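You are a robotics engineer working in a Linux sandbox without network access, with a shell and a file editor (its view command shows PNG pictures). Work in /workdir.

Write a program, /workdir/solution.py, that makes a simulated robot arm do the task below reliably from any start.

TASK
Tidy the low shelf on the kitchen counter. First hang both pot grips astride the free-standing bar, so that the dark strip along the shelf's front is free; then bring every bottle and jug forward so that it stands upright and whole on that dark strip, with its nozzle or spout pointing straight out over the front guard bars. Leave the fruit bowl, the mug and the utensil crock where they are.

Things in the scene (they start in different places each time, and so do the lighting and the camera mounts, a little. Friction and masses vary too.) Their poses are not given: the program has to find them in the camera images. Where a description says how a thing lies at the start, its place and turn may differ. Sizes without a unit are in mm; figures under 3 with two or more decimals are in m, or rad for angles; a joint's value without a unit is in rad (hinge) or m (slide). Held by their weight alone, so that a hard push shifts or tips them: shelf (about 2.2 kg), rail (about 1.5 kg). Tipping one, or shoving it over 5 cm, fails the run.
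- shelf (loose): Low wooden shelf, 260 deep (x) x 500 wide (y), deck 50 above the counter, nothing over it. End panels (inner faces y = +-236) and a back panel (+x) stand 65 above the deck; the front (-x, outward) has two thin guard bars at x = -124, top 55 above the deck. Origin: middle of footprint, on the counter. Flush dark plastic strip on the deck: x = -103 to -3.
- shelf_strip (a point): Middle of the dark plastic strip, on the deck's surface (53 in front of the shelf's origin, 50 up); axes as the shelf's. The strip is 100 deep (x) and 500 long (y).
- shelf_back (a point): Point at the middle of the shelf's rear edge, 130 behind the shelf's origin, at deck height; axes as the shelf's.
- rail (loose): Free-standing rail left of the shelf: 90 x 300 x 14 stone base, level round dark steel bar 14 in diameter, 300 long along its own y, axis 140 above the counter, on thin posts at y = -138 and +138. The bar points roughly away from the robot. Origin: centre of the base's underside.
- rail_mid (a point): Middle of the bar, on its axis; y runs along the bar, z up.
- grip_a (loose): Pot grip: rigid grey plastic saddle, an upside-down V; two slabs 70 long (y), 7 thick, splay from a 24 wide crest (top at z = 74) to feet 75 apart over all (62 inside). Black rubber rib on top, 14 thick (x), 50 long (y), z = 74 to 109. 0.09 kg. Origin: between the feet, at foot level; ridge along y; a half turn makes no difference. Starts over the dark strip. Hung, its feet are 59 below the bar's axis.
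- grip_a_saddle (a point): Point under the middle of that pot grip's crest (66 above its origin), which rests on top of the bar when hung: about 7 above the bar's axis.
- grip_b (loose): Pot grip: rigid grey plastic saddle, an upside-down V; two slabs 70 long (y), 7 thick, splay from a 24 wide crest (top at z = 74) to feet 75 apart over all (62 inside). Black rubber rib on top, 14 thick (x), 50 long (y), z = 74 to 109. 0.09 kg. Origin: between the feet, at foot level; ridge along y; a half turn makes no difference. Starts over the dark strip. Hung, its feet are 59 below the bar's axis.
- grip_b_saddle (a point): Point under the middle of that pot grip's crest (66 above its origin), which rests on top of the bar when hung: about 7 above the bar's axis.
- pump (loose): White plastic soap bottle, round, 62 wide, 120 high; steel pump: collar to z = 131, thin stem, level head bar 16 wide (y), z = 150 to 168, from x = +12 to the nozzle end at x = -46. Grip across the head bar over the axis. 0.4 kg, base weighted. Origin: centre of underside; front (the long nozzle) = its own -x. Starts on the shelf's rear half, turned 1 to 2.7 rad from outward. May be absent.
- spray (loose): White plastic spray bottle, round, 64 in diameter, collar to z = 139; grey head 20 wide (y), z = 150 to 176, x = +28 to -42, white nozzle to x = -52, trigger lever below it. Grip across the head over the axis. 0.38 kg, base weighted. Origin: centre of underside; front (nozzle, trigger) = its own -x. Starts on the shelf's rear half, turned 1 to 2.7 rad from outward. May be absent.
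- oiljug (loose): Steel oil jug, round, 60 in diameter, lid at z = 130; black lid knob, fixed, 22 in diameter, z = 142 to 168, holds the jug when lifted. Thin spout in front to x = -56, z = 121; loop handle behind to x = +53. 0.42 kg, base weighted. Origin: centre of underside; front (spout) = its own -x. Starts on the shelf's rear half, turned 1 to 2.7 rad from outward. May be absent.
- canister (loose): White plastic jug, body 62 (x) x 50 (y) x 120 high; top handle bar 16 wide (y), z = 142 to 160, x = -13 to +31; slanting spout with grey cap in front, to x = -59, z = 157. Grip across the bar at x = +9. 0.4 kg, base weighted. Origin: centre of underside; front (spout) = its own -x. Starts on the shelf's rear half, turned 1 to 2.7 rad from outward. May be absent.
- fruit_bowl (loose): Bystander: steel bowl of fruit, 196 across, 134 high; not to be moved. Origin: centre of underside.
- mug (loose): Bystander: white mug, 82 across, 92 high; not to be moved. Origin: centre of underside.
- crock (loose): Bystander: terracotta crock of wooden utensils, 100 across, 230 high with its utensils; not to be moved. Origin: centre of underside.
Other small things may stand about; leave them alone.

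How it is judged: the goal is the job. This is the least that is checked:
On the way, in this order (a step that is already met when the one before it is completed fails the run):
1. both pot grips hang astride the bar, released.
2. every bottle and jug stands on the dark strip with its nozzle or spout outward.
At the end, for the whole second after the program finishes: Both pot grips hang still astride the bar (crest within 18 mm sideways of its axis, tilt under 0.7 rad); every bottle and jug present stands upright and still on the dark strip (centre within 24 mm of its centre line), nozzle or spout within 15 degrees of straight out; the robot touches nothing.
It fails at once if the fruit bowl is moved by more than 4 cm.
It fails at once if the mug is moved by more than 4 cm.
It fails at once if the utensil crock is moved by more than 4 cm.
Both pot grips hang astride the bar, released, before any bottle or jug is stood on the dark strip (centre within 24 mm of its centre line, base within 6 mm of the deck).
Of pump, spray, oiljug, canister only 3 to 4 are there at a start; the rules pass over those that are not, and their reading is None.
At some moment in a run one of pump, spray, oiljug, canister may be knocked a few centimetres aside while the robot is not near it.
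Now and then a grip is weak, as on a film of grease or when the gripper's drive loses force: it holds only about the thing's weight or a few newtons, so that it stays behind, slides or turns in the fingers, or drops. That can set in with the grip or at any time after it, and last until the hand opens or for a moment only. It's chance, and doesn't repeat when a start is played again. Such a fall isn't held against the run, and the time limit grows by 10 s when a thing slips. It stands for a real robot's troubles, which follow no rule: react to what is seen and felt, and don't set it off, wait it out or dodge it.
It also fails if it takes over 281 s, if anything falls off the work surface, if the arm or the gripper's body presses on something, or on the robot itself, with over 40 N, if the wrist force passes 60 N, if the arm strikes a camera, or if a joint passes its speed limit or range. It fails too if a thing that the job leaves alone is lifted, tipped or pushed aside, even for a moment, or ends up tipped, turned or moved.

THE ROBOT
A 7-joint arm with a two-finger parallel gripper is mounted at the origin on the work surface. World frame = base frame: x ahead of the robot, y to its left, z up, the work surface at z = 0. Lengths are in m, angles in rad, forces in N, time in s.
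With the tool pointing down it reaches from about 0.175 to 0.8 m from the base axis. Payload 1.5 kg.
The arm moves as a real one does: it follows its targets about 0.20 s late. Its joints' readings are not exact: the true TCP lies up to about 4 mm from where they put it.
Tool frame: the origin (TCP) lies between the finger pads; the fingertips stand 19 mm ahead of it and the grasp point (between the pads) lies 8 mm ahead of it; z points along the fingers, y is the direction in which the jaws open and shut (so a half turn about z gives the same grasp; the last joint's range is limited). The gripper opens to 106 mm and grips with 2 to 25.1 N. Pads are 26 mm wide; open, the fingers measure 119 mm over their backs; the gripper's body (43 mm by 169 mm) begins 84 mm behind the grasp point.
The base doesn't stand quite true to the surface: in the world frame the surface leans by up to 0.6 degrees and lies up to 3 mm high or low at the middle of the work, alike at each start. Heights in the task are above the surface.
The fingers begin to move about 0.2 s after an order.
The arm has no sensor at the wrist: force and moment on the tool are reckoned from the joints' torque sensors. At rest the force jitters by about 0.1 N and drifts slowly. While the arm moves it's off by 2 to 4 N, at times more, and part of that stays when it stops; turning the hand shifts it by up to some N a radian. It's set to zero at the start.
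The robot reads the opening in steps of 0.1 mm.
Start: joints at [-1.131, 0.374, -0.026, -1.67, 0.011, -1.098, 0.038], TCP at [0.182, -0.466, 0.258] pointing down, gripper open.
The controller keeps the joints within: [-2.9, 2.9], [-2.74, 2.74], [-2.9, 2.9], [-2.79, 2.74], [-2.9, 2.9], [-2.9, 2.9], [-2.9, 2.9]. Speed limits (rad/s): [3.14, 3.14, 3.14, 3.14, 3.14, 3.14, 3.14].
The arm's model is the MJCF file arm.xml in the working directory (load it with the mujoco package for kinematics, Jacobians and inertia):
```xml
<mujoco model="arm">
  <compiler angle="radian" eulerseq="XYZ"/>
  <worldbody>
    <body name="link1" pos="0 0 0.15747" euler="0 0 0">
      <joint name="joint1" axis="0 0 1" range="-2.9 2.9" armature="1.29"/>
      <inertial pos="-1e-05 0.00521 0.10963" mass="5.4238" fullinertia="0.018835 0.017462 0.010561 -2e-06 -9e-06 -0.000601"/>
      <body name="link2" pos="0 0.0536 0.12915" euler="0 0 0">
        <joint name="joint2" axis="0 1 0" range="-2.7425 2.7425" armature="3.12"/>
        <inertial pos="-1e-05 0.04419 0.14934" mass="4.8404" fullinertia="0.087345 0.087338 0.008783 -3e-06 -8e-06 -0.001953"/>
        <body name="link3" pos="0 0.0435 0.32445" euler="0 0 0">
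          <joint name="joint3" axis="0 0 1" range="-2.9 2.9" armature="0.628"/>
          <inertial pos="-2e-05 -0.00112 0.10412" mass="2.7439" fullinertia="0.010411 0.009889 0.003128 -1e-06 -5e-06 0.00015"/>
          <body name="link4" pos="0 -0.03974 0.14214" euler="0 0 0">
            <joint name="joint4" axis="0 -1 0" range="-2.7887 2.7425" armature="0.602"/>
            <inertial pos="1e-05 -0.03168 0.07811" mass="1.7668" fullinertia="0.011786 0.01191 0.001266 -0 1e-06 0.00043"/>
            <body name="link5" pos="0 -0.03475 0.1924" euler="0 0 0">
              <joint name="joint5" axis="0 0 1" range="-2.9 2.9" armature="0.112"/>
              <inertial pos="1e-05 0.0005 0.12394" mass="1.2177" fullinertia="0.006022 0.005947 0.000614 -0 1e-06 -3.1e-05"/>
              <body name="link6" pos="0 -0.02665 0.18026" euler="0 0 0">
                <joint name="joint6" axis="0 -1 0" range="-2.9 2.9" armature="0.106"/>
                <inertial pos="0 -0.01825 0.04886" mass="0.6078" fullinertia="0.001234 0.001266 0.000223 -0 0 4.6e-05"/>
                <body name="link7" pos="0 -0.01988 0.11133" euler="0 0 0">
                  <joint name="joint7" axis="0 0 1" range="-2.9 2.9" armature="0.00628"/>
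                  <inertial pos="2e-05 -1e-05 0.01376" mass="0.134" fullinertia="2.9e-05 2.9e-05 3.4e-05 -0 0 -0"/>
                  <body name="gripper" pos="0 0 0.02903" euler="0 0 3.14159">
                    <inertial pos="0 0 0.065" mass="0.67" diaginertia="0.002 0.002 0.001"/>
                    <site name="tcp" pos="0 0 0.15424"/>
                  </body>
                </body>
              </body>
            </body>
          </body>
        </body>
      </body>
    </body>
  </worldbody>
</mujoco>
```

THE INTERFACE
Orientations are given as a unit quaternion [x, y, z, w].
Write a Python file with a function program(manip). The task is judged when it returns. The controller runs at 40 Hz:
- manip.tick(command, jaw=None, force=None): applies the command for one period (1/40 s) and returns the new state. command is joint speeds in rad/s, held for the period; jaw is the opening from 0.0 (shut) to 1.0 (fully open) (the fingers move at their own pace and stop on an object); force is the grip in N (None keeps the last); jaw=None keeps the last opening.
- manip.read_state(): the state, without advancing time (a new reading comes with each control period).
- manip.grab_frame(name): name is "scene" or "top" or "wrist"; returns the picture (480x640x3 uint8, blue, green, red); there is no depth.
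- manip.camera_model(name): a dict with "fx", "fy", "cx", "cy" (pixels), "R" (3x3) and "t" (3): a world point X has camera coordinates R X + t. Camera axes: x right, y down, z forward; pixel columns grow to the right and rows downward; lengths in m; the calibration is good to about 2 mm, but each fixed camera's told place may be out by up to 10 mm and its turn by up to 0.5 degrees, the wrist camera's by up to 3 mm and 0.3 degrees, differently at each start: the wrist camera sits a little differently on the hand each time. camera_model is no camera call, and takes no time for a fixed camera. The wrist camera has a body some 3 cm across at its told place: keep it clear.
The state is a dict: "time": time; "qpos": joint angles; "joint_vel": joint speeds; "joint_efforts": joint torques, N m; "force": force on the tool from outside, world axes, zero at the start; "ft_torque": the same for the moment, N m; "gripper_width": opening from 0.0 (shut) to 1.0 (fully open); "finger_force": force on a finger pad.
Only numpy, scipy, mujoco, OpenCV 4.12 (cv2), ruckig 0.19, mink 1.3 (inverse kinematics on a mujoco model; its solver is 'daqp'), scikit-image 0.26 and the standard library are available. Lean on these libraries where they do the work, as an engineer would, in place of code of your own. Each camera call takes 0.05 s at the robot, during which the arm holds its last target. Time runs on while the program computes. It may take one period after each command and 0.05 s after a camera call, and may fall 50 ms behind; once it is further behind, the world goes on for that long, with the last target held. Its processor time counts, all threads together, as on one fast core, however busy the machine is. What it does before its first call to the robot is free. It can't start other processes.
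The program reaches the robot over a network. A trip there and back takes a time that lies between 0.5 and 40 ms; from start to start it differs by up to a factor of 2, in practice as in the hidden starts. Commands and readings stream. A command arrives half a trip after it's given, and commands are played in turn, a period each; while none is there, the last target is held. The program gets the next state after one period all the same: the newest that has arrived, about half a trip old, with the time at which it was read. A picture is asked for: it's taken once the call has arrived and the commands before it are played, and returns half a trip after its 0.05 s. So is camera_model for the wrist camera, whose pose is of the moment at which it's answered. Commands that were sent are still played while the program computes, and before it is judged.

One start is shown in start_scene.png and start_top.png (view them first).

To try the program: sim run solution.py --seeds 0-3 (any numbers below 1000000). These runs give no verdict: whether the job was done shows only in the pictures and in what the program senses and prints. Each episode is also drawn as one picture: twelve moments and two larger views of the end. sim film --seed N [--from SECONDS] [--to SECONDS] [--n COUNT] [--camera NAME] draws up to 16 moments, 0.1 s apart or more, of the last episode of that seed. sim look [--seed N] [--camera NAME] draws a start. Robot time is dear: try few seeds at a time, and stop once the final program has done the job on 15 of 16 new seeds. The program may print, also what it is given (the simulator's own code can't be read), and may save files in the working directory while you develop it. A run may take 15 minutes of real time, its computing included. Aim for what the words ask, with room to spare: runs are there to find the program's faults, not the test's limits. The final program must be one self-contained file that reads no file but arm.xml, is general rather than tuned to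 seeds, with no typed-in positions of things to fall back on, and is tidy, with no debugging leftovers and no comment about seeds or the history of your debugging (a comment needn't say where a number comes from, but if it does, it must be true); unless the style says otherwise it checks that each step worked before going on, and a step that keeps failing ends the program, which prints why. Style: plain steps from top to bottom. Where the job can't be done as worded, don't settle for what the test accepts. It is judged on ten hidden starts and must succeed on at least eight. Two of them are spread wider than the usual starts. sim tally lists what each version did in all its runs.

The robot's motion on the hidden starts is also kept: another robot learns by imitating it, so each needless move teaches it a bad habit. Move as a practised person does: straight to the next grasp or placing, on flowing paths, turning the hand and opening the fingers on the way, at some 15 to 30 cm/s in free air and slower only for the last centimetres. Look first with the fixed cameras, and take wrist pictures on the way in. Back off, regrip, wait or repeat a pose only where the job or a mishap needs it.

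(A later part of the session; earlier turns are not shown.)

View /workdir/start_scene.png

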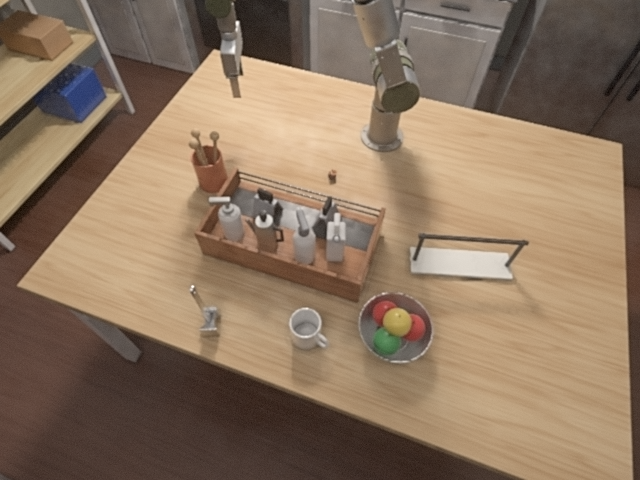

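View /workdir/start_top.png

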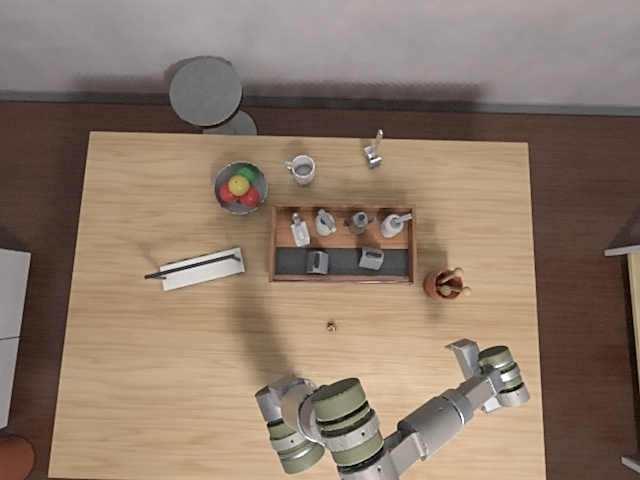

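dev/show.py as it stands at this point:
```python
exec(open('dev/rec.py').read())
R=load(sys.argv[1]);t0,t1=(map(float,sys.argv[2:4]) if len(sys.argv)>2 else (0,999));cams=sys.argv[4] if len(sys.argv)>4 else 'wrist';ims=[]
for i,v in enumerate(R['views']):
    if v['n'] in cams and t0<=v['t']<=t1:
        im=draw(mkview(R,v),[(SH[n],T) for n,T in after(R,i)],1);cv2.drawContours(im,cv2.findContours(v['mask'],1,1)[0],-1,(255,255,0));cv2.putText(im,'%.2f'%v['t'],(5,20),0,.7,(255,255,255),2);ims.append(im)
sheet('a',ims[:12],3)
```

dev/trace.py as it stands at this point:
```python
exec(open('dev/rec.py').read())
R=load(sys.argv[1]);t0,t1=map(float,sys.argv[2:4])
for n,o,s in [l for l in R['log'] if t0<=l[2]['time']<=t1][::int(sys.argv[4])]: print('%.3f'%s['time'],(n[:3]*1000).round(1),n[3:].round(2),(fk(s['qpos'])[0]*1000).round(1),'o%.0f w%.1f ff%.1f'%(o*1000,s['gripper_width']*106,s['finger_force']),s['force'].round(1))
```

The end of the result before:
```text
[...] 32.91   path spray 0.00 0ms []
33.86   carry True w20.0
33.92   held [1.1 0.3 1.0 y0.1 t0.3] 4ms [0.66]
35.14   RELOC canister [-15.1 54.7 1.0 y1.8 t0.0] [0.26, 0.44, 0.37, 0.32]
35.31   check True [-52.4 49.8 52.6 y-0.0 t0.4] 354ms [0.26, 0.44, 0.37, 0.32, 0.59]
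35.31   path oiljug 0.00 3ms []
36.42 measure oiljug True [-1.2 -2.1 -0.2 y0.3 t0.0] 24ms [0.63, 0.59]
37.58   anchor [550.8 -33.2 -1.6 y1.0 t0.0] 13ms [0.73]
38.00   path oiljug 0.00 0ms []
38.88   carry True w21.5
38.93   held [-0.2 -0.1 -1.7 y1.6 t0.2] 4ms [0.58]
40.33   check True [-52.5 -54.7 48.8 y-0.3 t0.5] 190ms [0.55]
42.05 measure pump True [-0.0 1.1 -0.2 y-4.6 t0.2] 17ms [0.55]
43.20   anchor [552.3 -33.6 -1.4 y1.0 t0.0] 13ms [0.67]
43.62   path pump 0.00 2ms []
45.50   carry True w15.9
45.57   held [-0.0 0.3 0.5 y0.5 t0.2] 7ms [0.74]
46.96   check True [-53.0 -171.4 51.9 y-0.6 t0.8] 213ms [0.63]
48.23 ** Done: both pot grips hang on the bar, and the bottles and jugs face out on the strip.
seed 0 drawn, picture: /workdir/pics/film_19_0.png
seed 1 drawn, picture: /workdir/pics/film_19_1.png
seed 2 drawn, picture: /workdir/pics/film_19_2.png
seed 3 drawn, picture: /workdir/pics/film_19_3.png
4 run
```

```bash
cd /workdir; python dev/show.py 2 17 46; python dev/trace.py 2 26.2 29.6 3; echo; python dev/trace.py 2 38.4 41.4 3; echo; python dev/trace.py 3 27.4 28.8 2
```

View /workdir/pics/a.png

View /workdir/pics/film_19_3.png

```text
26.200 [610.9 -38.8 215.2] [-0.39  0.    0.  ] [611.2 -38.7 220.7] o50 w50.1 ff0.0 [ 0.6 -0.1  1.8]
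26.275 [610.9 -38.8 215.2] [-0.39  0.    0.  ] [611.  -38.8 218.3] o50 w50.1 ff0.0 [ 0.4 -0.1  1.1]
26.350 [610.9 -38.8 215.2] [-0.39  0.    0.  ] [611.  -38.8 217. ] o50 w50.1 ff0.0 [ 0.1 -0.   1. ]
26.425 [610.9 -38.8 215.2] [-0.39  0.    0.  ] [611.1 -38.8 216.4] o0 w50.1 ff0.0 [-0.1 -0.1  1. ]
26.500 [610.9 -38.8 215.2] [-0.39  0.    0.  ] [611.1 -38.9 216.1] o0 w50.1 ff0.0 [-0.1 -0.1  0.9]
26.575 [610.9 -38.8 215.2] [-0.39  0.    0.  ] [611.1 -38.9 215.9] o0 w49.2 ff0.0 [-0.1 -0.5  0.8]
26.650 [610.9 -38.8 215.2] [-0.39  0.    0.  ] [611.1 -38.9 215.8] o0 w37.9 ff0.0 [-0.3 -0.6  0.9]
26.725 [610.9 -38.8 215.2] [-0.39  0.    0.  ] [611.1 -38.9 215.7] o0 w22.2 ff0.0 [-0.4 -0.7  0.9]
26.800 [610.9 -38.8 215.2] [-0.39  0.    0.  ] [611.1 -39.  215.7] o0 w20.0 ff24.8 [-0.4 -0.7  1.1]
26.875 [610.9 -38.8 215.7] [-0.39  0.    0.  ] [611.1 -38.9 215.7] o0 w20.0 ff24.8 [-0.4 -0.8  1.3]
26.950 [610.9 -38.8 218.6] [-0.39  0.    0.  ] [611.1 -39.2 215.7] o0 w20.0 ff25.0 [-0.4 -0.8  1.6]
27.025 [610.9 -38.8 225.4] [-0.39  0.    0.  ] [610.9 -39.2 215.7] o0 w20.0 ff25.0 [ 0.2 -0.8  0.6]
27.100 [610.3 -38.7 236. ] [-0.39  0.    0.  ] [609.2 -38.8 216.2] o0 w20.0 ff25.0 [ 0.2 -0.3 -3.8]
27.175 [600.9 -36.1 244.2] [-0.37  0.    0.  ] [608.3 -38.5 220.7] o0 w20.0 ff25.0 [ 0.1  0.  -5.5]
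27.250 [587.5 -32.5 243.8] [-0.33  0.    0.  ] [607.7 -38.8 229.8] o0 w20.0 ff25.0 [ 0.9  0.1 -5.2]
27.325 [574.5 -29.1 243. ] [-0.29  0.    0.  ] [603.1 -37.9 238.3] o0 w20.0 ff25.0 [ 1.6  0.1 -3.1]
27.400 [561.7 -25.6 242.1] [-0.24  0.    0.  ] [593.  -34.5 241.9] o0 w20.0 ff25.0 [ 1.9 -0.3 -2.4]
27.475 [548.8 -22.2 241.3] [-0.19  0.    0.  ] [581.4 -31.2 243. ] o0 w20.0 ff25.0 [ 1.5 -1.  -3.3]
27.550 [535.9 -18.7 240.5] [-0.16  0.    0.  ] [569.4 -28.3 243.5] o0 w20.0 ff25.0 [ 1.5 -0.4 -2.9]
27.625 [524.8 -15.7 239.8] [-0.13  0.    0.  ] [557.1 -24.7 243.5] o0 w20.0 ff25.0 [ 1.7  0.6 -2.5]
27.700 [517.  -13.7 239.3] [-0.13  0.    0.  ] [544.7 -21.3 243.2] o0 w20.0 ff25.0 [ 1.5  1.7 -2.9]
27.842 [512.7 -12.6 238.8] [-0.12  0.    0.  ] [526.7 -16.4 242.8] o0 w20.0 ff25.0 [ 0.1  0.4 -3.1]
27.917 [510.1 -12.2 236.3] [-0.12  0.    0.  ] [521.2 -15.2 242.1] o0 w20.0 ff25.0 [ 0.8  0.5 -2.7]
27.992 [507.7 -12.1 231.1] [-0.11  0.    0.  ] [516.8 -14.  240.5] o0 w20.0 ff25.0 [ 1.5  1.1 -2.4]
28.067 [506.2 -12.1 224.4] [-0.1  0.   0. ] [513.6 -13.3 237.7] o0 w20.0 ff25.0 [ 1.9  1.3 -2.1]
28.142 [505.8 -12.  219.2] [-0.1  0.   0. ] [510.7 -13.  233.3] o0 w20.0 ff25.0 [ 1.6  1.7 -1.4]
28.217 [505.7 -12.  217.3] [-0.1  0.   0. ] [508.2 -12.7 228.5] o0 w20.0 ff25.0 [ 0.3  1.1 -1. ]
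28.292 [505.7 -12.  216.2] [-0.1  0.   0. ] [507.3 -12.6 224.1] o0 w20.0 ff25.0 [ 0.5  0.7 -1.5]
28.367 [505.7 -12.  213.7] [-0.1  0.   0. ] [506.4 -12.5 220.7] o0 w20.0 ff25.0 [ 0.5  0.7 -1.1]
28.442 [505.7 -12.  211.1] [-0.1  0.   0. ] [506.4 -12.6 218.3] o0 w20.0 ff25.0 [ 0.6  0.9 -1.3]
28.517 [505.7 -12.  209.4] [-0.1  0.   0. ] [507.1 -12.6 217.5] o0 w20.0 ff25.0 [-0.9  1.   5.5]
28.592 [505.7 -12.  209.2] [-0.1  0.   0. ] [507.5 -12.5 215.2] o0 w20.0 ff25.0 [-0.   1.3  4.9]
28.667 [505.7 -12.  209.2] [-0.1  0.   0. ] [507.5 -12.2 212.9] o0 w19.8 ff25.0 [1.  0.9 5.6]
28.742 [505.7 -12.  209.2] [-0.1  0.   0. ] [507.2 -12.2 211.6] o50 w19.8 ff25.0 [1.5 1.  5.7]
28.983 [505.7 -12.  209.2] [-0.1  0.   0. ] [505.2 -12.2 209.1] o50 w26.1 ff0.0 [1.3 1.  1.7]
29.058 [505.7 -12.  209.2] [-0.1  0.   0. ] [504.5 -12.5 208.2] o50 w40.5 ff0.0 [1.3 0.5 1.2]
29.133 [505.7 -12.  209.2] [-0.1  0.   0. ] [504.8 -12.1 208.5] o50 w48.0 ff0.0 [1.4 0.3 1.2]
29.267 [505.7 -12.  209.6] [-0.1  0.   0. ] [504.7 -12.2 208.4] o46 w49.9 ff0.0 [0.9 0.1 1. ]
29.342 [505.7 -12.  212.5] [-0.1  0.   0. ] [504.6 -12.1 208.2] o46 w49.9 ff0.0 [0.8 0.3 0.6]
29.417 [505.7 -12.  219.3] [-0.1  0.   0. ] [504.8 -12.3 208.9] o46 w49.2 ff0.0 [0.4 0.1 0.2]
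29.492 [505.7 -12.  230. ] [-0.1  0.   0. ] [504.9 -12.1 211.9] o46 w46.6 ff0.0 [ 0.1  0.1 -0.6]
29.567 [505.8 -12.1 244.7] [-0.1  0.   0. ] [505.1 -12.3 217.8] o46 w46.2 ff0.0 [-0.3  0.7 -1.9]

38.408 [498.2  -9.  204.1] [-0.1  0.   0. ] [498.6  -9.3 210.6] o50 w50.1 ff0.0 [-0.6  0.7  1.3]
38.483 [498.2  -9.  204.1] [-0.1  0.   0. ] [498.5  -9.2 207.9] o50 w50.1 ff0.0 [-0.4  0.6  0.9]
38.558 [498.2  -9.  204.1] [-0.1  0.   0. ] [498.4  -9.2 206.3] o50 w50.1 ff0.0 [-0.3  1.1  1.3]
38.633 [498.2  -9.  204.1] [-0.1  0.   0. ] [498.4  -9.3 205.5] o0 w50.1 ff0.0 [-0.3  1.2  1.4]
38.708 [498.2  -9.  204.1] [-0.1  0.   0. ] [498.5  -9.2 205.1] o0 w50.1 ff0.0 [-0.3  1.1  1.5]
38.783 [498.2  -9.  204.1] [-0.1  0.   0. ] [498.4  -9.3 204.8] o0 w50.1 ff0.0 [-0.2  1.4  1.5]
38.858 [498.2  -9.  204.1] [-0.1  0.   0. ] [498.4  -9.3 204.6] o0 w42.5 ff0.0 [-0.3  1.5  1.6]
38.933 [498.2  -9.  204.1] [-0.1  0.   0. ] [498.4  -9.6 204.7] o0 w29.7 ff26.5 [-0.2  1.4  4.8]
39.008 [498.2  -9.  204.1] [-0.1  0.   0. ] [500.7  -9.2 206.7] o0 w19.8 ff58.6 [ 0.2  4.4 11.8]
39.083 [498.2  -9.  204.1] [-0.1  0.   0. ] [501.3  -8.1 206.9] o0 w20.0 ff59.8 [-1.4  3.  11.6]
39.158 [498.2  -9.  205.1] [-0.1  0.   0. ] [501.2  -8.3 206.9] o0 w20.0 ff60.0 [-1.5  3.4 11.9]
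39.233 [498.2  -9.  209.3] [-0.1  0.   0. ] [501.2  -8.3 206.9] o0 w20.0 ff59.9 [-1.1  3.1 10.5]
39.308 [498.2  -9.  217.3] [-0.1  0.   0. ] [500.9  -8.1 206.9] o0 w20.0 ff55.8 [0.5 2.  3.2]
39.383 [498.6  -9.  227.9] [-0.11  0.    0.  ] [497.6  -8.9 207.7] o0 w20.0 ff52.3 [ 2.1  0.4 -3.4]
39.458 [502.1  -8.6 237.8] [-0.12  0.    0.  ] [493.5  -9.2 212. ] o0 w20.0 ff50.6 [-1.2  0.1 -6.6]
39.533 [508.2  -7.9 243.6] [-0.12  0.    0.  ] [498.2  -8.5 222.2] o0 w20.0 ff51.5 [-0.2  1.5 -5.4]
39.667 [511.5  -7.5 246.3] [-0.12  0.    0.  ] [504.8  -8.7 236.3] o0 w20.0 ff51.5 [-0.7  0.2 -4.4]
39.742 [511.7  -7.3 244.3] [-0.12  0.    0.  ] [506.8  -8.2 240.3] o0 w20.0 ff51.3 [-1.3  0.5 -4.2]
39.817 [510.7  -7.2 237.9] [-0.13  0.    0.  ] [509.4  -8.4 243.5] o0 w20.0 ff51.4 [-1.3  1.6 -3.5]
39.892 [510.1  -7.1 229.4] [-0.14  0.    0.  ] [510.6  -7.8 243. ] o0 w20.0 ff51.5 [-1.1  1.5 -3.5]
39.967 [510.1  -7.1 221.2] [-0.14  0.    0.  ] [511.   -7.6 239.2] o0 w20.0 ff51.3 [-1.5  1.3 -1.8]
40.042 [510.1  -7.1 216. ] [-0.14  0.    0.  ] [511.4  -7.4 233.1] o0 w20.0 ff51.5 [-1.   0.5 -1.6]
40.117 [510.1  -7.1 214.2] [-0.14  0.    0.  ] [510.1  -7.2 225.8] o0 w20.0 ff51.2 [-0.3  1.  -2.4]
40.192 [510.1  -7.1 212.5] [-0.14  0.    0.  ] [509.8  -7.2 220.4] o0 w20.0 ff51.3 [ 0.3 -0.1 -1.9]
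40.267 [510.1  -7.1 209.9] [-0.14  0.    0.  ] [510.2  -7.2 217.3] o0 w20.0 ff51.3 [ 0.2 -0.1 -1.3]
40.342 [510.1  -7.1 207.3] [-0.14  0.    0.  ] [510.5  -7.1 214.7] o0 w20.0 ff51.4 [ 0.3  0.5 -1.7]
40.417 [510.1  -7.1 206.2] [-0.14  0.    0.  ] [510.4  -7.2 212. ] o0 w20.0 ff51.3 [ 0.5  0.6 -1.8]
40.492 [510.1  -7.1 206.2] [-0.14  0.    0.  ] [510.2  -7.1 209.6] o0 w20.0 ff51.3 [-0.1  0.7 -2.2]
40.567 [510.1  -7.1 206.2] [-0.14  0.    0.  ] [510.1  -7.1 208.1] o0 w20.0 ff51.3 [-0.4  1.1 -2.1]
40.767 [510.1  -7.1 206.2] [-0.14  0.    0.  ] [510.3  -7.2 207.6] o50 w20.0 ff51.6 [-1.6  1.4  1.3]
40.842 [510.1  -7.1 206.2] [-0.14  0.    0.  ] [510.9  -7.5 208. ] o50 w23.5 ff0.9 [-1.2  1.3  2.2]
40.917 [510.1  -7.1 206.2] [-0.14  0.    0.  ] [511.2  -7.  207.8] o50 w37.1 ff2.4 [-1.8  2.8  4.2]
40.992 [510.1  -7.1 206.2] [-0.14  0.    0.  ] [511.4  -6.9 207.7] o50 w47.2 ff2.0 [-1.1  2.6  3.8]
41.125 [510.1  -7.1 206.6] [-0.14  0.    0.  ] [511.3  -6.9 207.5] o50 w49.8 ff2.3 [-0.7  2.1  4.7]
41.200 [510.1  -7.1 209.5] [-0.14  0.    0.  ] [511.3  -7.1 207.5] o50 w49.9 ff2.5 [-0.8  2.1  5. ]
41.275 [510.1  -7.1 216.3] [-0.14  0.    0.  ] [511.   -7.  207.5] o50 w49.9 ff2.4 [-0.   2.1  4.1]
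41.350 [510.1  -7.1 227. ] [-0.14  0.    0.  ] [508.8  -7.  207.9] o50 w49.9 ff0.0 [ 0.9  1.  -1.8]

27.417 [619.6   8.  213.9] [-0.28  0.    0.  ] [619.8   8.  214.9] o0 w50.1 ff0.0 [-1.3 -1.1 -0.1]
27.467 [619.6   8.  213.9] [-0.28  0.    0.  ] [619.8   8.  214.8] o0 w50.1 ff0.0 [-1.4 -1.  -0.3]
27.517 [619.6   8.  213.9] [-0.28  0.    0.  ] [619.8   8.  214.6] o0 w49.2 ff0.0 [-1.6 -1.  -0.4]
27.567 [619.6   8.  213.9] [-0.28  0.    0.  ] [619.8   8.  214.5] o0 w42.5 ff0.0 [-1.5 -0.9 -0.4]
27.617 [619.6   8.  213.9] [-0.28  0.    0.  ] [619.8   8.  214.5] o0 w32.8 ff0.0 [-1.4 -1.1 -0.4]
27.667 [619.6   8.  213.9] [-0.28  0.    0.  ] [619.8   8.  214.4] o0 w22.2 ff0.0 [-1.5 -1.1 -0.4]
27.717 [619.6   8.  213.9] [-0.28  0.    0.  ] [619.8   7.9 214.4] o0 w20.0 ff24.9 [-1.3 -1.  -0.3]
27.767 [619.6   8.  214. ] [-0.28  0.    0.  ] [619.8   7.9 214.4] o0 w20.0 ff24.9 [-1.3 -1.2 -0.8]
27.817 [619.6   8.  214.4] [-0.28  0.    0.  ] [619.8   7.9 214.4] o0 w20.0 ff24.9 [-1.4 -1.2 -0.4]
27.867 [619.6   8.  215.9] [-0.28  0.    0.  ] [619.8   7.7 214.4] o0 w20.0 ff22.0 [-1.2 -2.  -0.5]
27.917 [619.6   8.  219.1] [-0.28  0.    0.  ] [619.7   7.6 214.4] o0 w20.0 ff16.8 [-1.2 -1.5 -0.5]
27.967 [619.6   8.  224.1] [-0.28  0.    0.  ] [619.5   7.6 214.4] o0 w20.0 ff16.3 [-0.6 -1.7 -0.6]
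28.017 [619.5   8.  230.8] [-0.28  0.    0.  ] [618.6   7.8 214.6] o0 w20.0 ff16.2 [-0.4 -1.9 -3.1]
28.067 [617.1   8.1 238.6] [-0.28  0.    0.  ] [617.7   7.9 216.2] o0 w20.0 ff16.2 [-1.1 -1.3 -4.8]
28.117 [609.4   8.7 243.4] [-0.26  0.    0.  ] [617.8   8.1 220.3] o0 w20.0 ff16.2 [-1.3 -1.  -5.1]
28.167 [599.9   9.3 243.8] [-0.24  0.    0.  ] [617.4   8.  226.1] o0 w20.0 ff16.2 [-0.2 -0.2 -4.7]
28.217 [590.7   9.9 243.7] [-0.22  0.    0.  ] [615.6   7.8 232.2] o0 w20.0 ff16.2 [-0.2 -0.6 -4. ]
28.267 [581.6  10.5 243.6] [-0.19  0.    0.  ] [611.6   7.8 237.4] o0 w19.8 ff16.2 [ 1.3 -0.4 -3.8]
28.317 [572.7  11.1 243.5] [-0.16  0.    0.  ] [604.7   8.2 240.7] o0 w19.5 ff16.2 [ 1.3 -0.7 -3.5]
28.367 [563.8  11.7 243.5] [-0.13  0.    0.  ] [597.5   8.8 242.6] o0 w18.3 ff16.0 [ 1.3 -0.  -0.6]
28.417 [559.4  12.  243.4] [-0.12  0.    0.  ] [590.9   9.2 245.7] o50 w7.5 ff0.0 [ 2.7  0.4 -0.8]
28.467 [559.4  12.  243.4] [-0.12  0.    0.  ] [581.6   9.6 246. ] o50 w2.5 ff0.0 [-0.6  0.6 -1.9]
28.517 [559.4  12.  243.4] [-0.12  0.    0.  ] [574.1  10.3 245.9] o50 w0.9 ff0.0 [-0.2  0.1 -1.4]
28.567 [559.4  12.  243.4] [-0.12  0.    0.  ] [569.5  10.6 246.6] o50 w0.4 ff0.0 [ 0.3 -0.2 -1.5]
28.617 [559.4  12.  243.4] [-0.12  0.    0.  ] [566.5  10.7 246.8] o50 w1.3 ff0.0 [ 0.6  0.  -1.6]
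28.667 [559.4  12.  243.4] [-0.12  0.    0.  ] [564.3  10.8 246.2] o50 w8.0 ff0.0 [ 0.4  0.  -1. ]
28.717 [559.4  12.  243.4] [-0.12  0.    0.  ] [562.6  11.1 245.3] o50 w17.6 ff0.0 [ 0.   0.3 -1.1]
28.767 [559.4  12.  243.4] [-0.12  0.    0.  ] [561.5  11.2 244.7] o50 w28.2 ff0.0 [ 0.3  0.4 -1. ]
```

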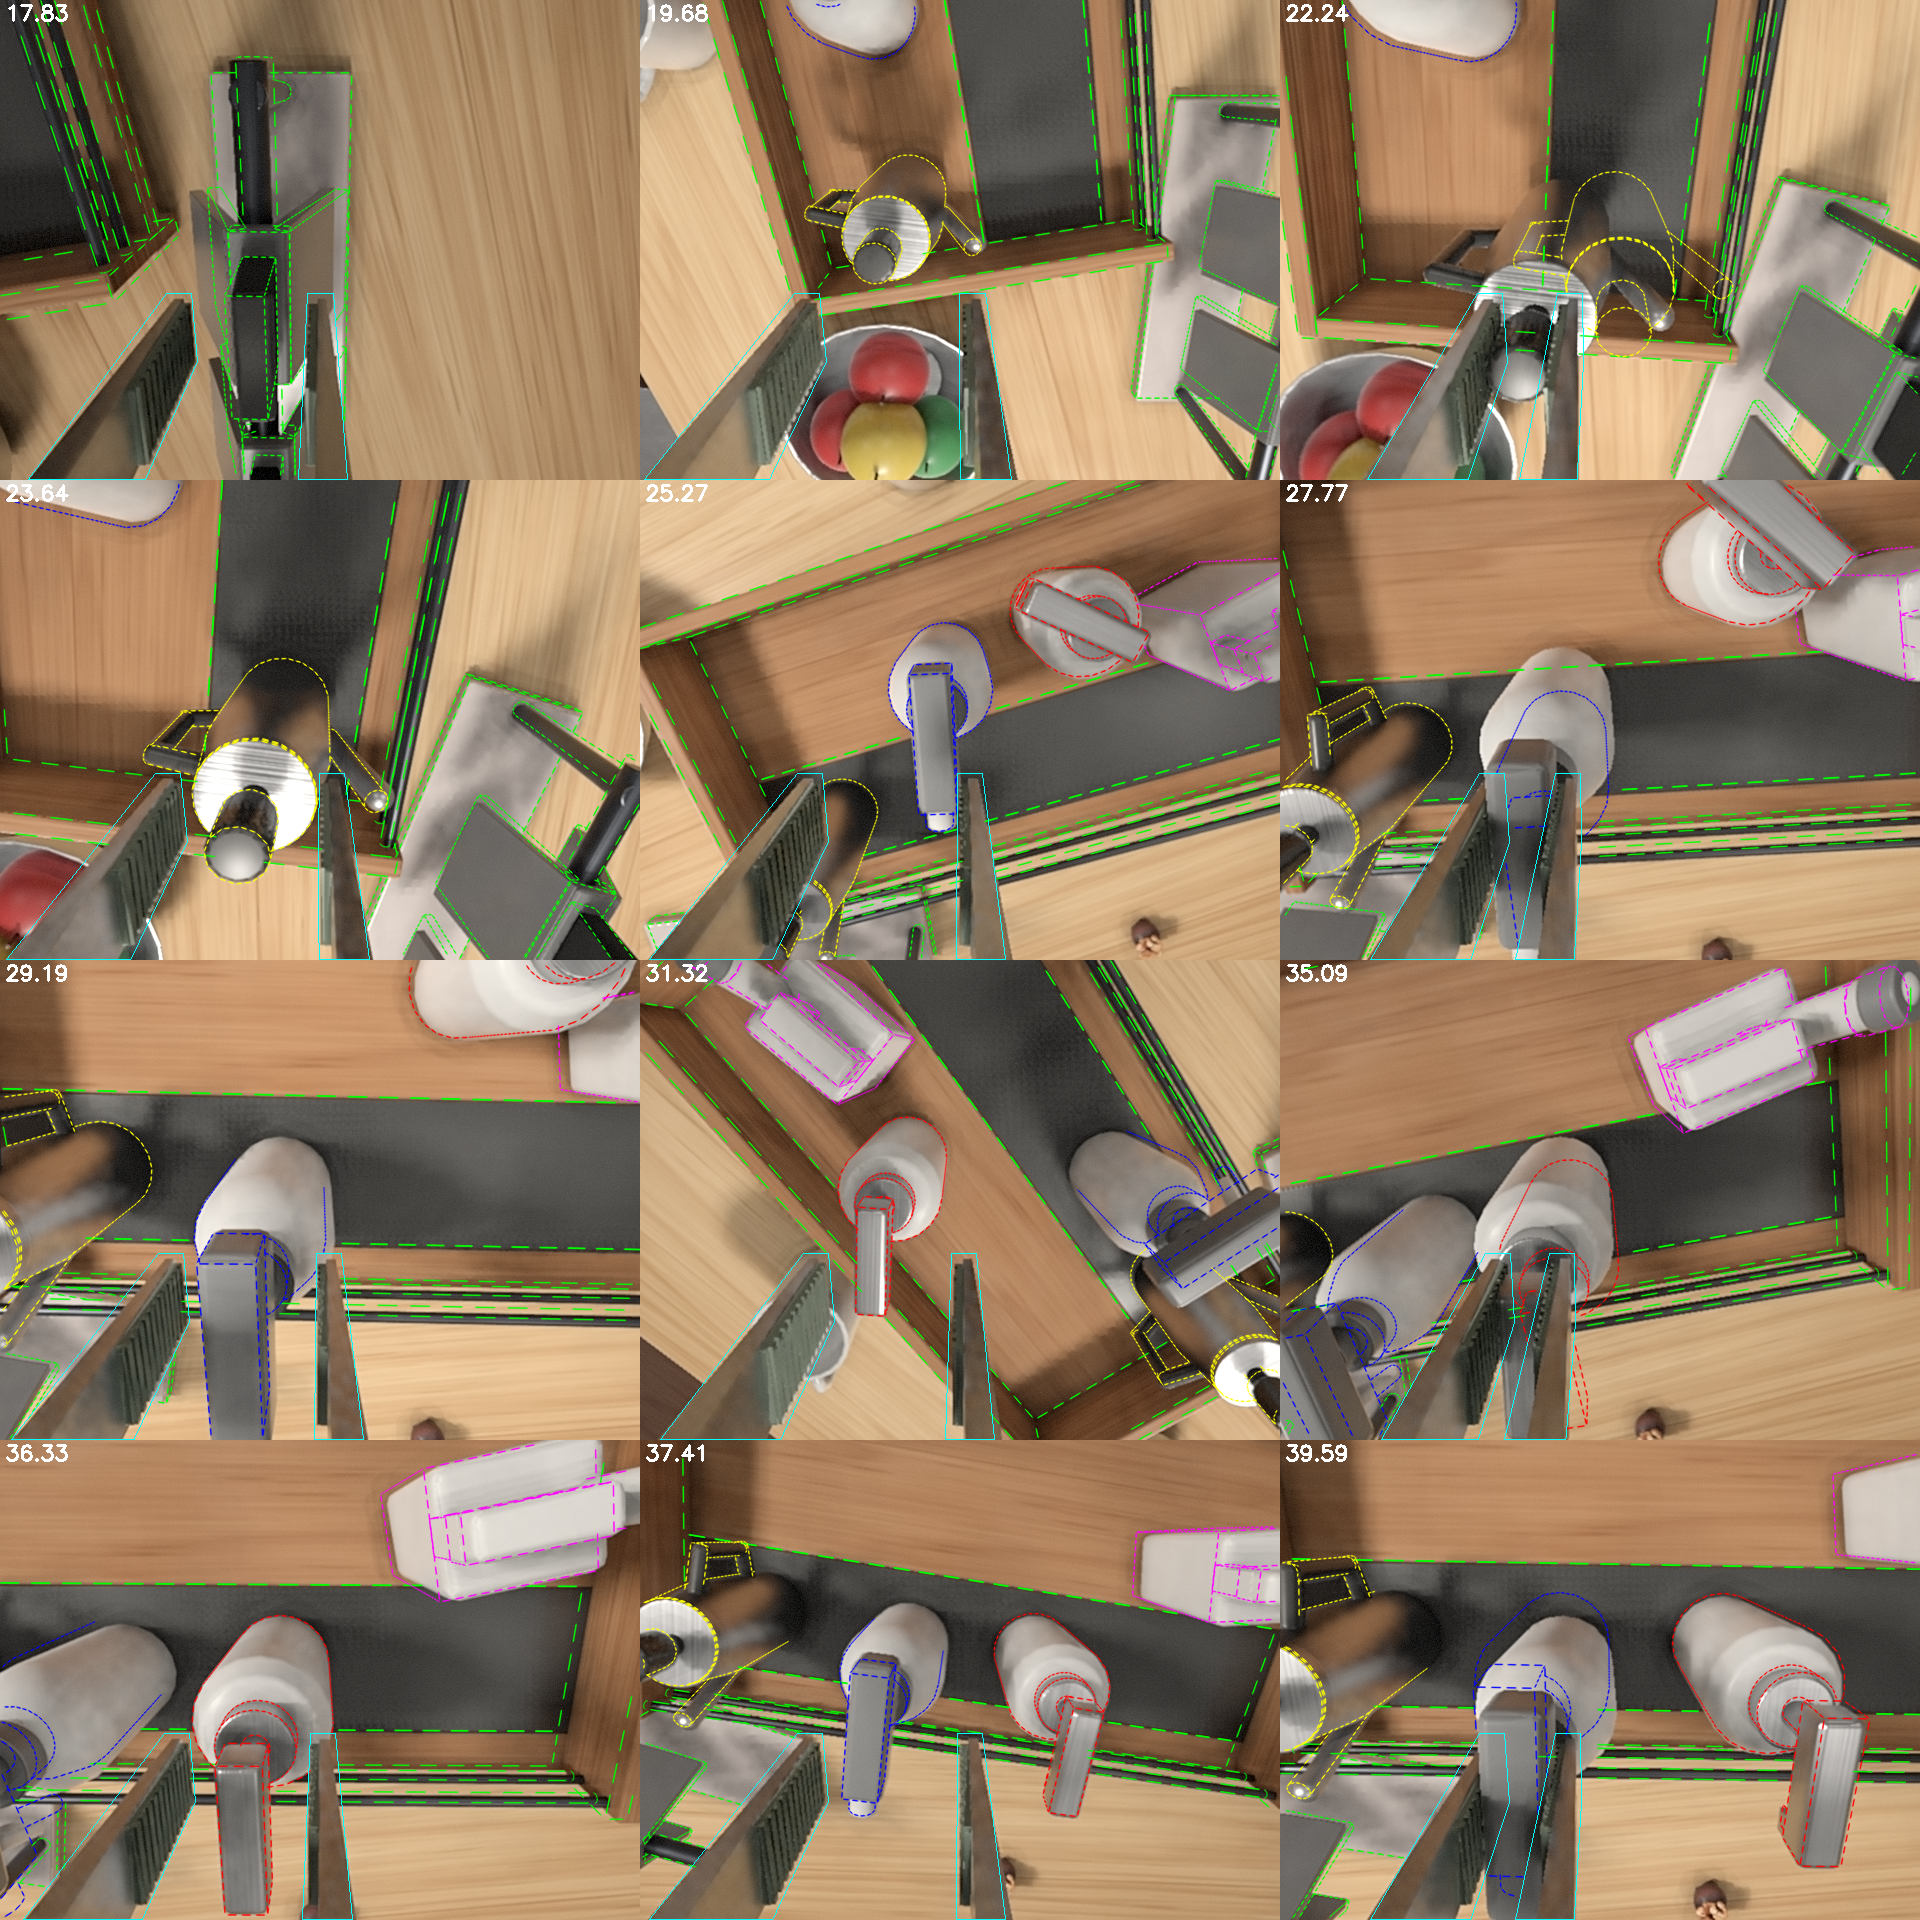

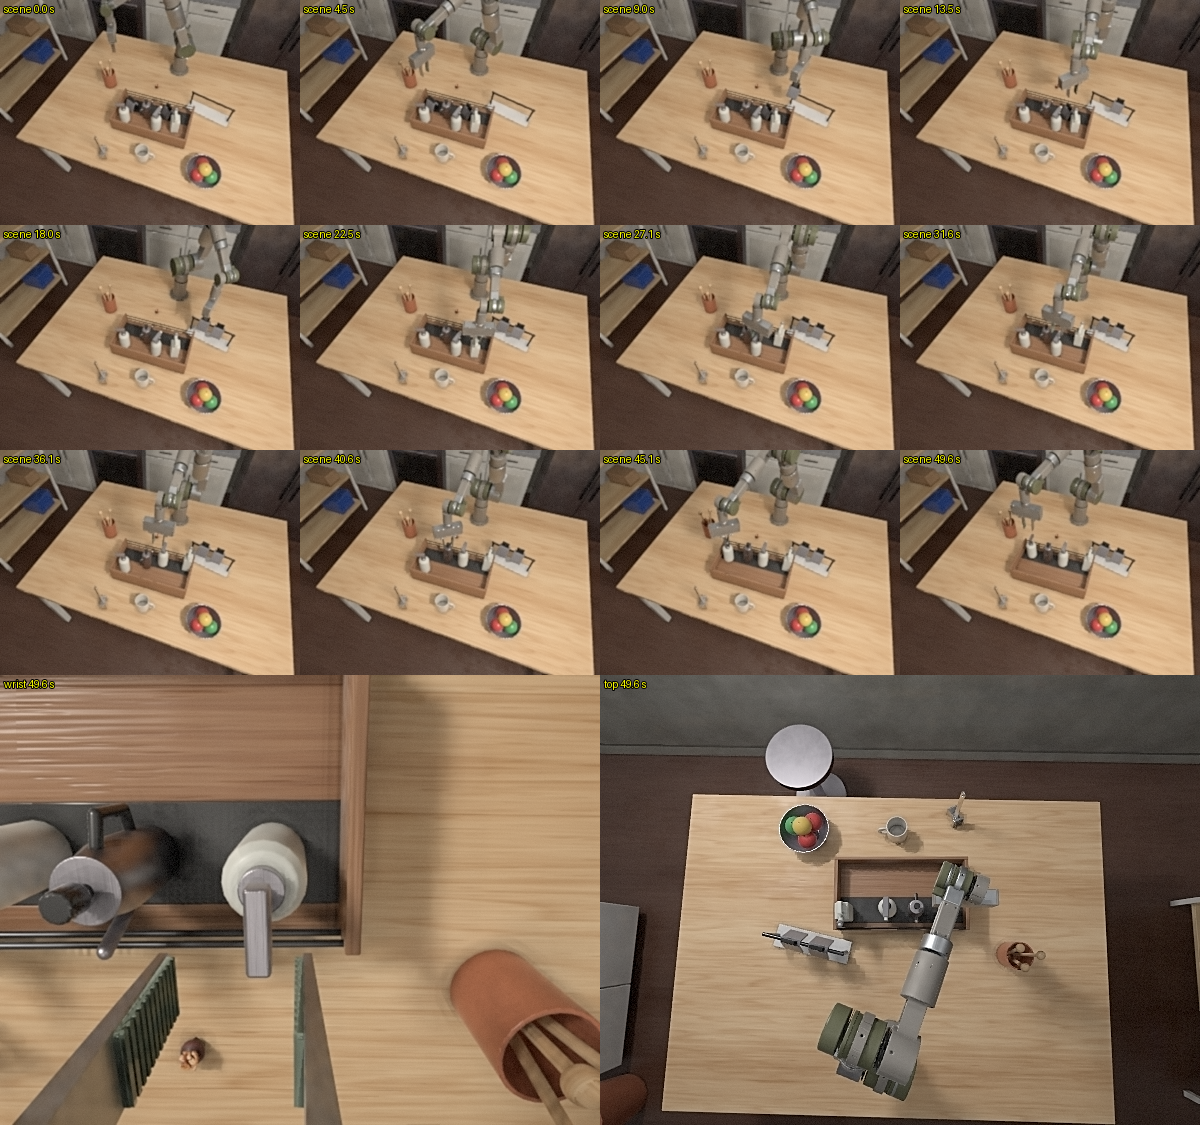

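```bash
cd /workdir; cat > dev/t8.py <<'E'
exec(open('dev/rec.py').read())
J=BOTTLES['oiljug'];ARMS=Shape([(c*1000,t) for c,t in zip(J.corners[4:],(GREY,BLACK,BLACK,BLACK))],.002);BODY=Shape([(c*1000,ANY) for c in J.corners[:4]])
for s in range(4):
    R=load(s)
    for l in R['out']:
        if ' measure ' not in l: continue
        t=float(l.split()[0]);i=max(i for i,v in enumerate(R['views']) if v['t']<=t+.011 and v['n']=='wrist');v=mkview(R,R['views'][i]);th=after(R,i)
        if 'oiljug' in l:
            T=dict(th)['oiljug'];j=max(j for j in range(i) if R['views'][j]['n']=='top')
            for k,TT in ((i,T),(j,dict(after(R,j+1))['oiljug']),(j+1,dict(after(R,j+1))['oiljug'])):
                vv=mkview(R,R['views'][k]);o=[]
                for a in (0,np.pi):
                    X,m=fit([vv],J,TT@pose(yaw=a),[.01,.01,0,0,0,.3]);o+=[m,search([vv],J,[X],np.zeros((1,3)),.002).item(),search([vv],ARMS,[X],np.zeros((1,3)),.002,[(BODY,X)]).item()]
                print('    jug',R['views'][k]['n'],np.round(o,2).reshape(2,3).T.tolist())
        S0=R['views'][i]['things'][0][1];oth=[(SH[n],T) for n,T in R['views'][i]['things'][2:]];t0=time.process_time()
        S=best_pose([v],SHELF,[P for z in (-.004,0,.004) for P in turned(pose(z=z)@S0,[0])],.012,.002)
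        S,m=fit([v],SHELF,S,[.005,.005,.005,.006,.006,.01],oth,(8,5,3,2,2));print(s,l[:22],desc(S),'%.2f %dms'%(m,1000*(time.process_time()-t0)))
E
python dev/t8.py
```

```text
0 4.29 measure pot grip  [471.3 -150.2 0.1 yaw -8.0 tilt 0.14 -0.18] 0.78 35ms
0 14.06 measure pot grip [470.2 -153.7 -1.7 yaw -8.0 tilt 0.00 0.13] 0.85 25ms
0 22.29 measure spray Tr [469.7 -155.8 -1.3 yaw -8.0 tilt 0.14 -0.03] 0.83 25ms
0 28.11 measure pump Tru [468.5 -153.9 -2.7 yaw -7.7 tilt 0.23 0.22] 0.71 27ms
0 34.00 measure canister [469.3 -153.4 1.4 yaw -8.3 tilt 0.05 -0.05] 0.77 24ms
    jug wrist [[0.62, 0.51], [0.68, 0.46], [0.58, -0.09]]
    jug top [[0.68, 0.64], [0.82, 0.81], [0.71, 0.36]]
    jug scene [[0.44, 0.37], [0.65, 0.5], [0.46, 0.04]]
0 39.98 measure oiljug T [470.0 -153.0 1.3 yaw -7.9 tilt 0.00 -0.17] 0.72 24ms
1 5.05 measure pot grip  [580.8 -25.8 -3.3 yaw 7.0 tilt 0.13 0.03] 0.76 24ms
1 13.15 measure pot grip [578.9 -28.3 -3.4 yaw 6.9 tilt 0.09 0.05] 0.85 27ms
    jug wrist [[0.61, 0.49], [0.78, 0.43], [0.76, -0.18]]
    jug top [[0.55, 0.54], [0.91, 0.69], [0.63, 0.16]]
    jug scene [[0.55, 0.52], [0.81, 0.61], [0.75, 0.08]]
1 20.37 measure oiljug T [579.3 -27.6 -3.3 yaw 6.9 tilt 0.19 0.11] 0.73 24ms
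1 26.05 measure spray Tr [578.8 -28.8 -1.4 yaw 6.9 tilt 0.47 0.10] 0.80 28ms
1 31.27 measure pump Tru [579.5 -26.5 -0.6 yaw 6.9 tilt 0.40 0.01] 0.75 28ms
1 36.77 measure canister [581.2 -25.5 -0.6 yaw 7.0 tilt -0.15 0.03] 0.73 27ms
    jug wrist [[0.6, 0.49], [0.73, 0.46], [0.6, -0.09]]
    jug top [[0.53, 0.5], [0.8, 0.62], [0.38, -0.03]]
    jug scene [[0.42, 0.46], [0.63, 0.62], [0.42, 0.3]]
1 45.13 measure oiljug T [580.7 -27.8 -4.9 yaw 6.9 tilt 0.31 0.06] 0.72 25ms
2 4.97 measure pot grip  [558.0 -76.4 -3.8 yaw -6.9 tilt 0.01 0.04] 0.83 25ms
2 12.69 measure pot grip [556.4 -78.4 -4.7 yaw -6.9 tilt -0.01 0.11] 0.86 24ms
    jug wrist [[0.58, 0.51], [0.66, 0.46], [0.43, -0.08]]
    jug top [[0.55, 0.51], [0.79, 0.61], [0.58, 0.13]]
    jug scene [[0.48, 0.44], [0.72, 0.45], [0.79, -0.03]]
2 19.68 measure oiljug T [555.0 -78.7 -2.8 yaw -7.0 tilt 0.07 0.20] 0.88 24ms
2 25.27 measure spray Tr [555.0 -79.3 -0.6 yaw -7.1 tilt 0.31 0.18] 0.81 27ms
2 31.32 measure pump Tru [557.1 -77.2 -1.9 yaw -6.8 tilt 0.11 0.04] 0.83 25ms
2 37.41 measure spray Tr [555.4 -82.7 -2.0 yaw -7.0 tilt 0.09 0.19] 0.84 25ms
2 41.92 measure spray Tr [555.9 -80.3 -1.7 yaw -7.0 tilt 0.07 0.28] 0.79 25ms
2 47.43 measure canister [558.6 -79.0 -1.6 yaw -7.0 tilt 0.33 0.10] 0.82 24ms
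3 4.90 measure pot grip  [554.3 -33.4 -2.7 yaw 1.0 tilt -0.26 0.13] 0.81 26ms
3 13.34 measure pot grip [552.4 -35.0 -3.3 yaw 1.1 tilt 0.07 0.18] 0.81 25ms
3 21.02 measure canister [549.0 -35.0 -1.4 yaw 0.9 tilt 0.06 0.15] 0.79 27ms
3 26.19 measure spray Tr [550.2 -34.9 -1.5 yaw 0.9 tilt 0.14 -0.05] 0.81 29ms
3 31.36 measure spray Tr [549.7 -35.0 -0.7 yaw 1.0 tilt 0.04 -0.03] 0.79 28ms
    jug wrist [[0.64, 0.59], [0.66, 0.59], [0.47, 0.19]]
    jug top [[0.54, 0.52], [0.75, 0.65], [0.49, 0.38]]
    jug scene [[0.5, 0.46], [0.76, 0.63], [0.56, 0.08]]
3 36.42 measure oiljug T [550.4 -33.0 -2.1 yaw 1.1 tilt 0.20 0.27] 0.76 27ms
3 42.05 measure pump Tru [553.4 -34.1 -0.3 yaw 0.8 tilt 0.15 0.03] 0.71 23ms
```

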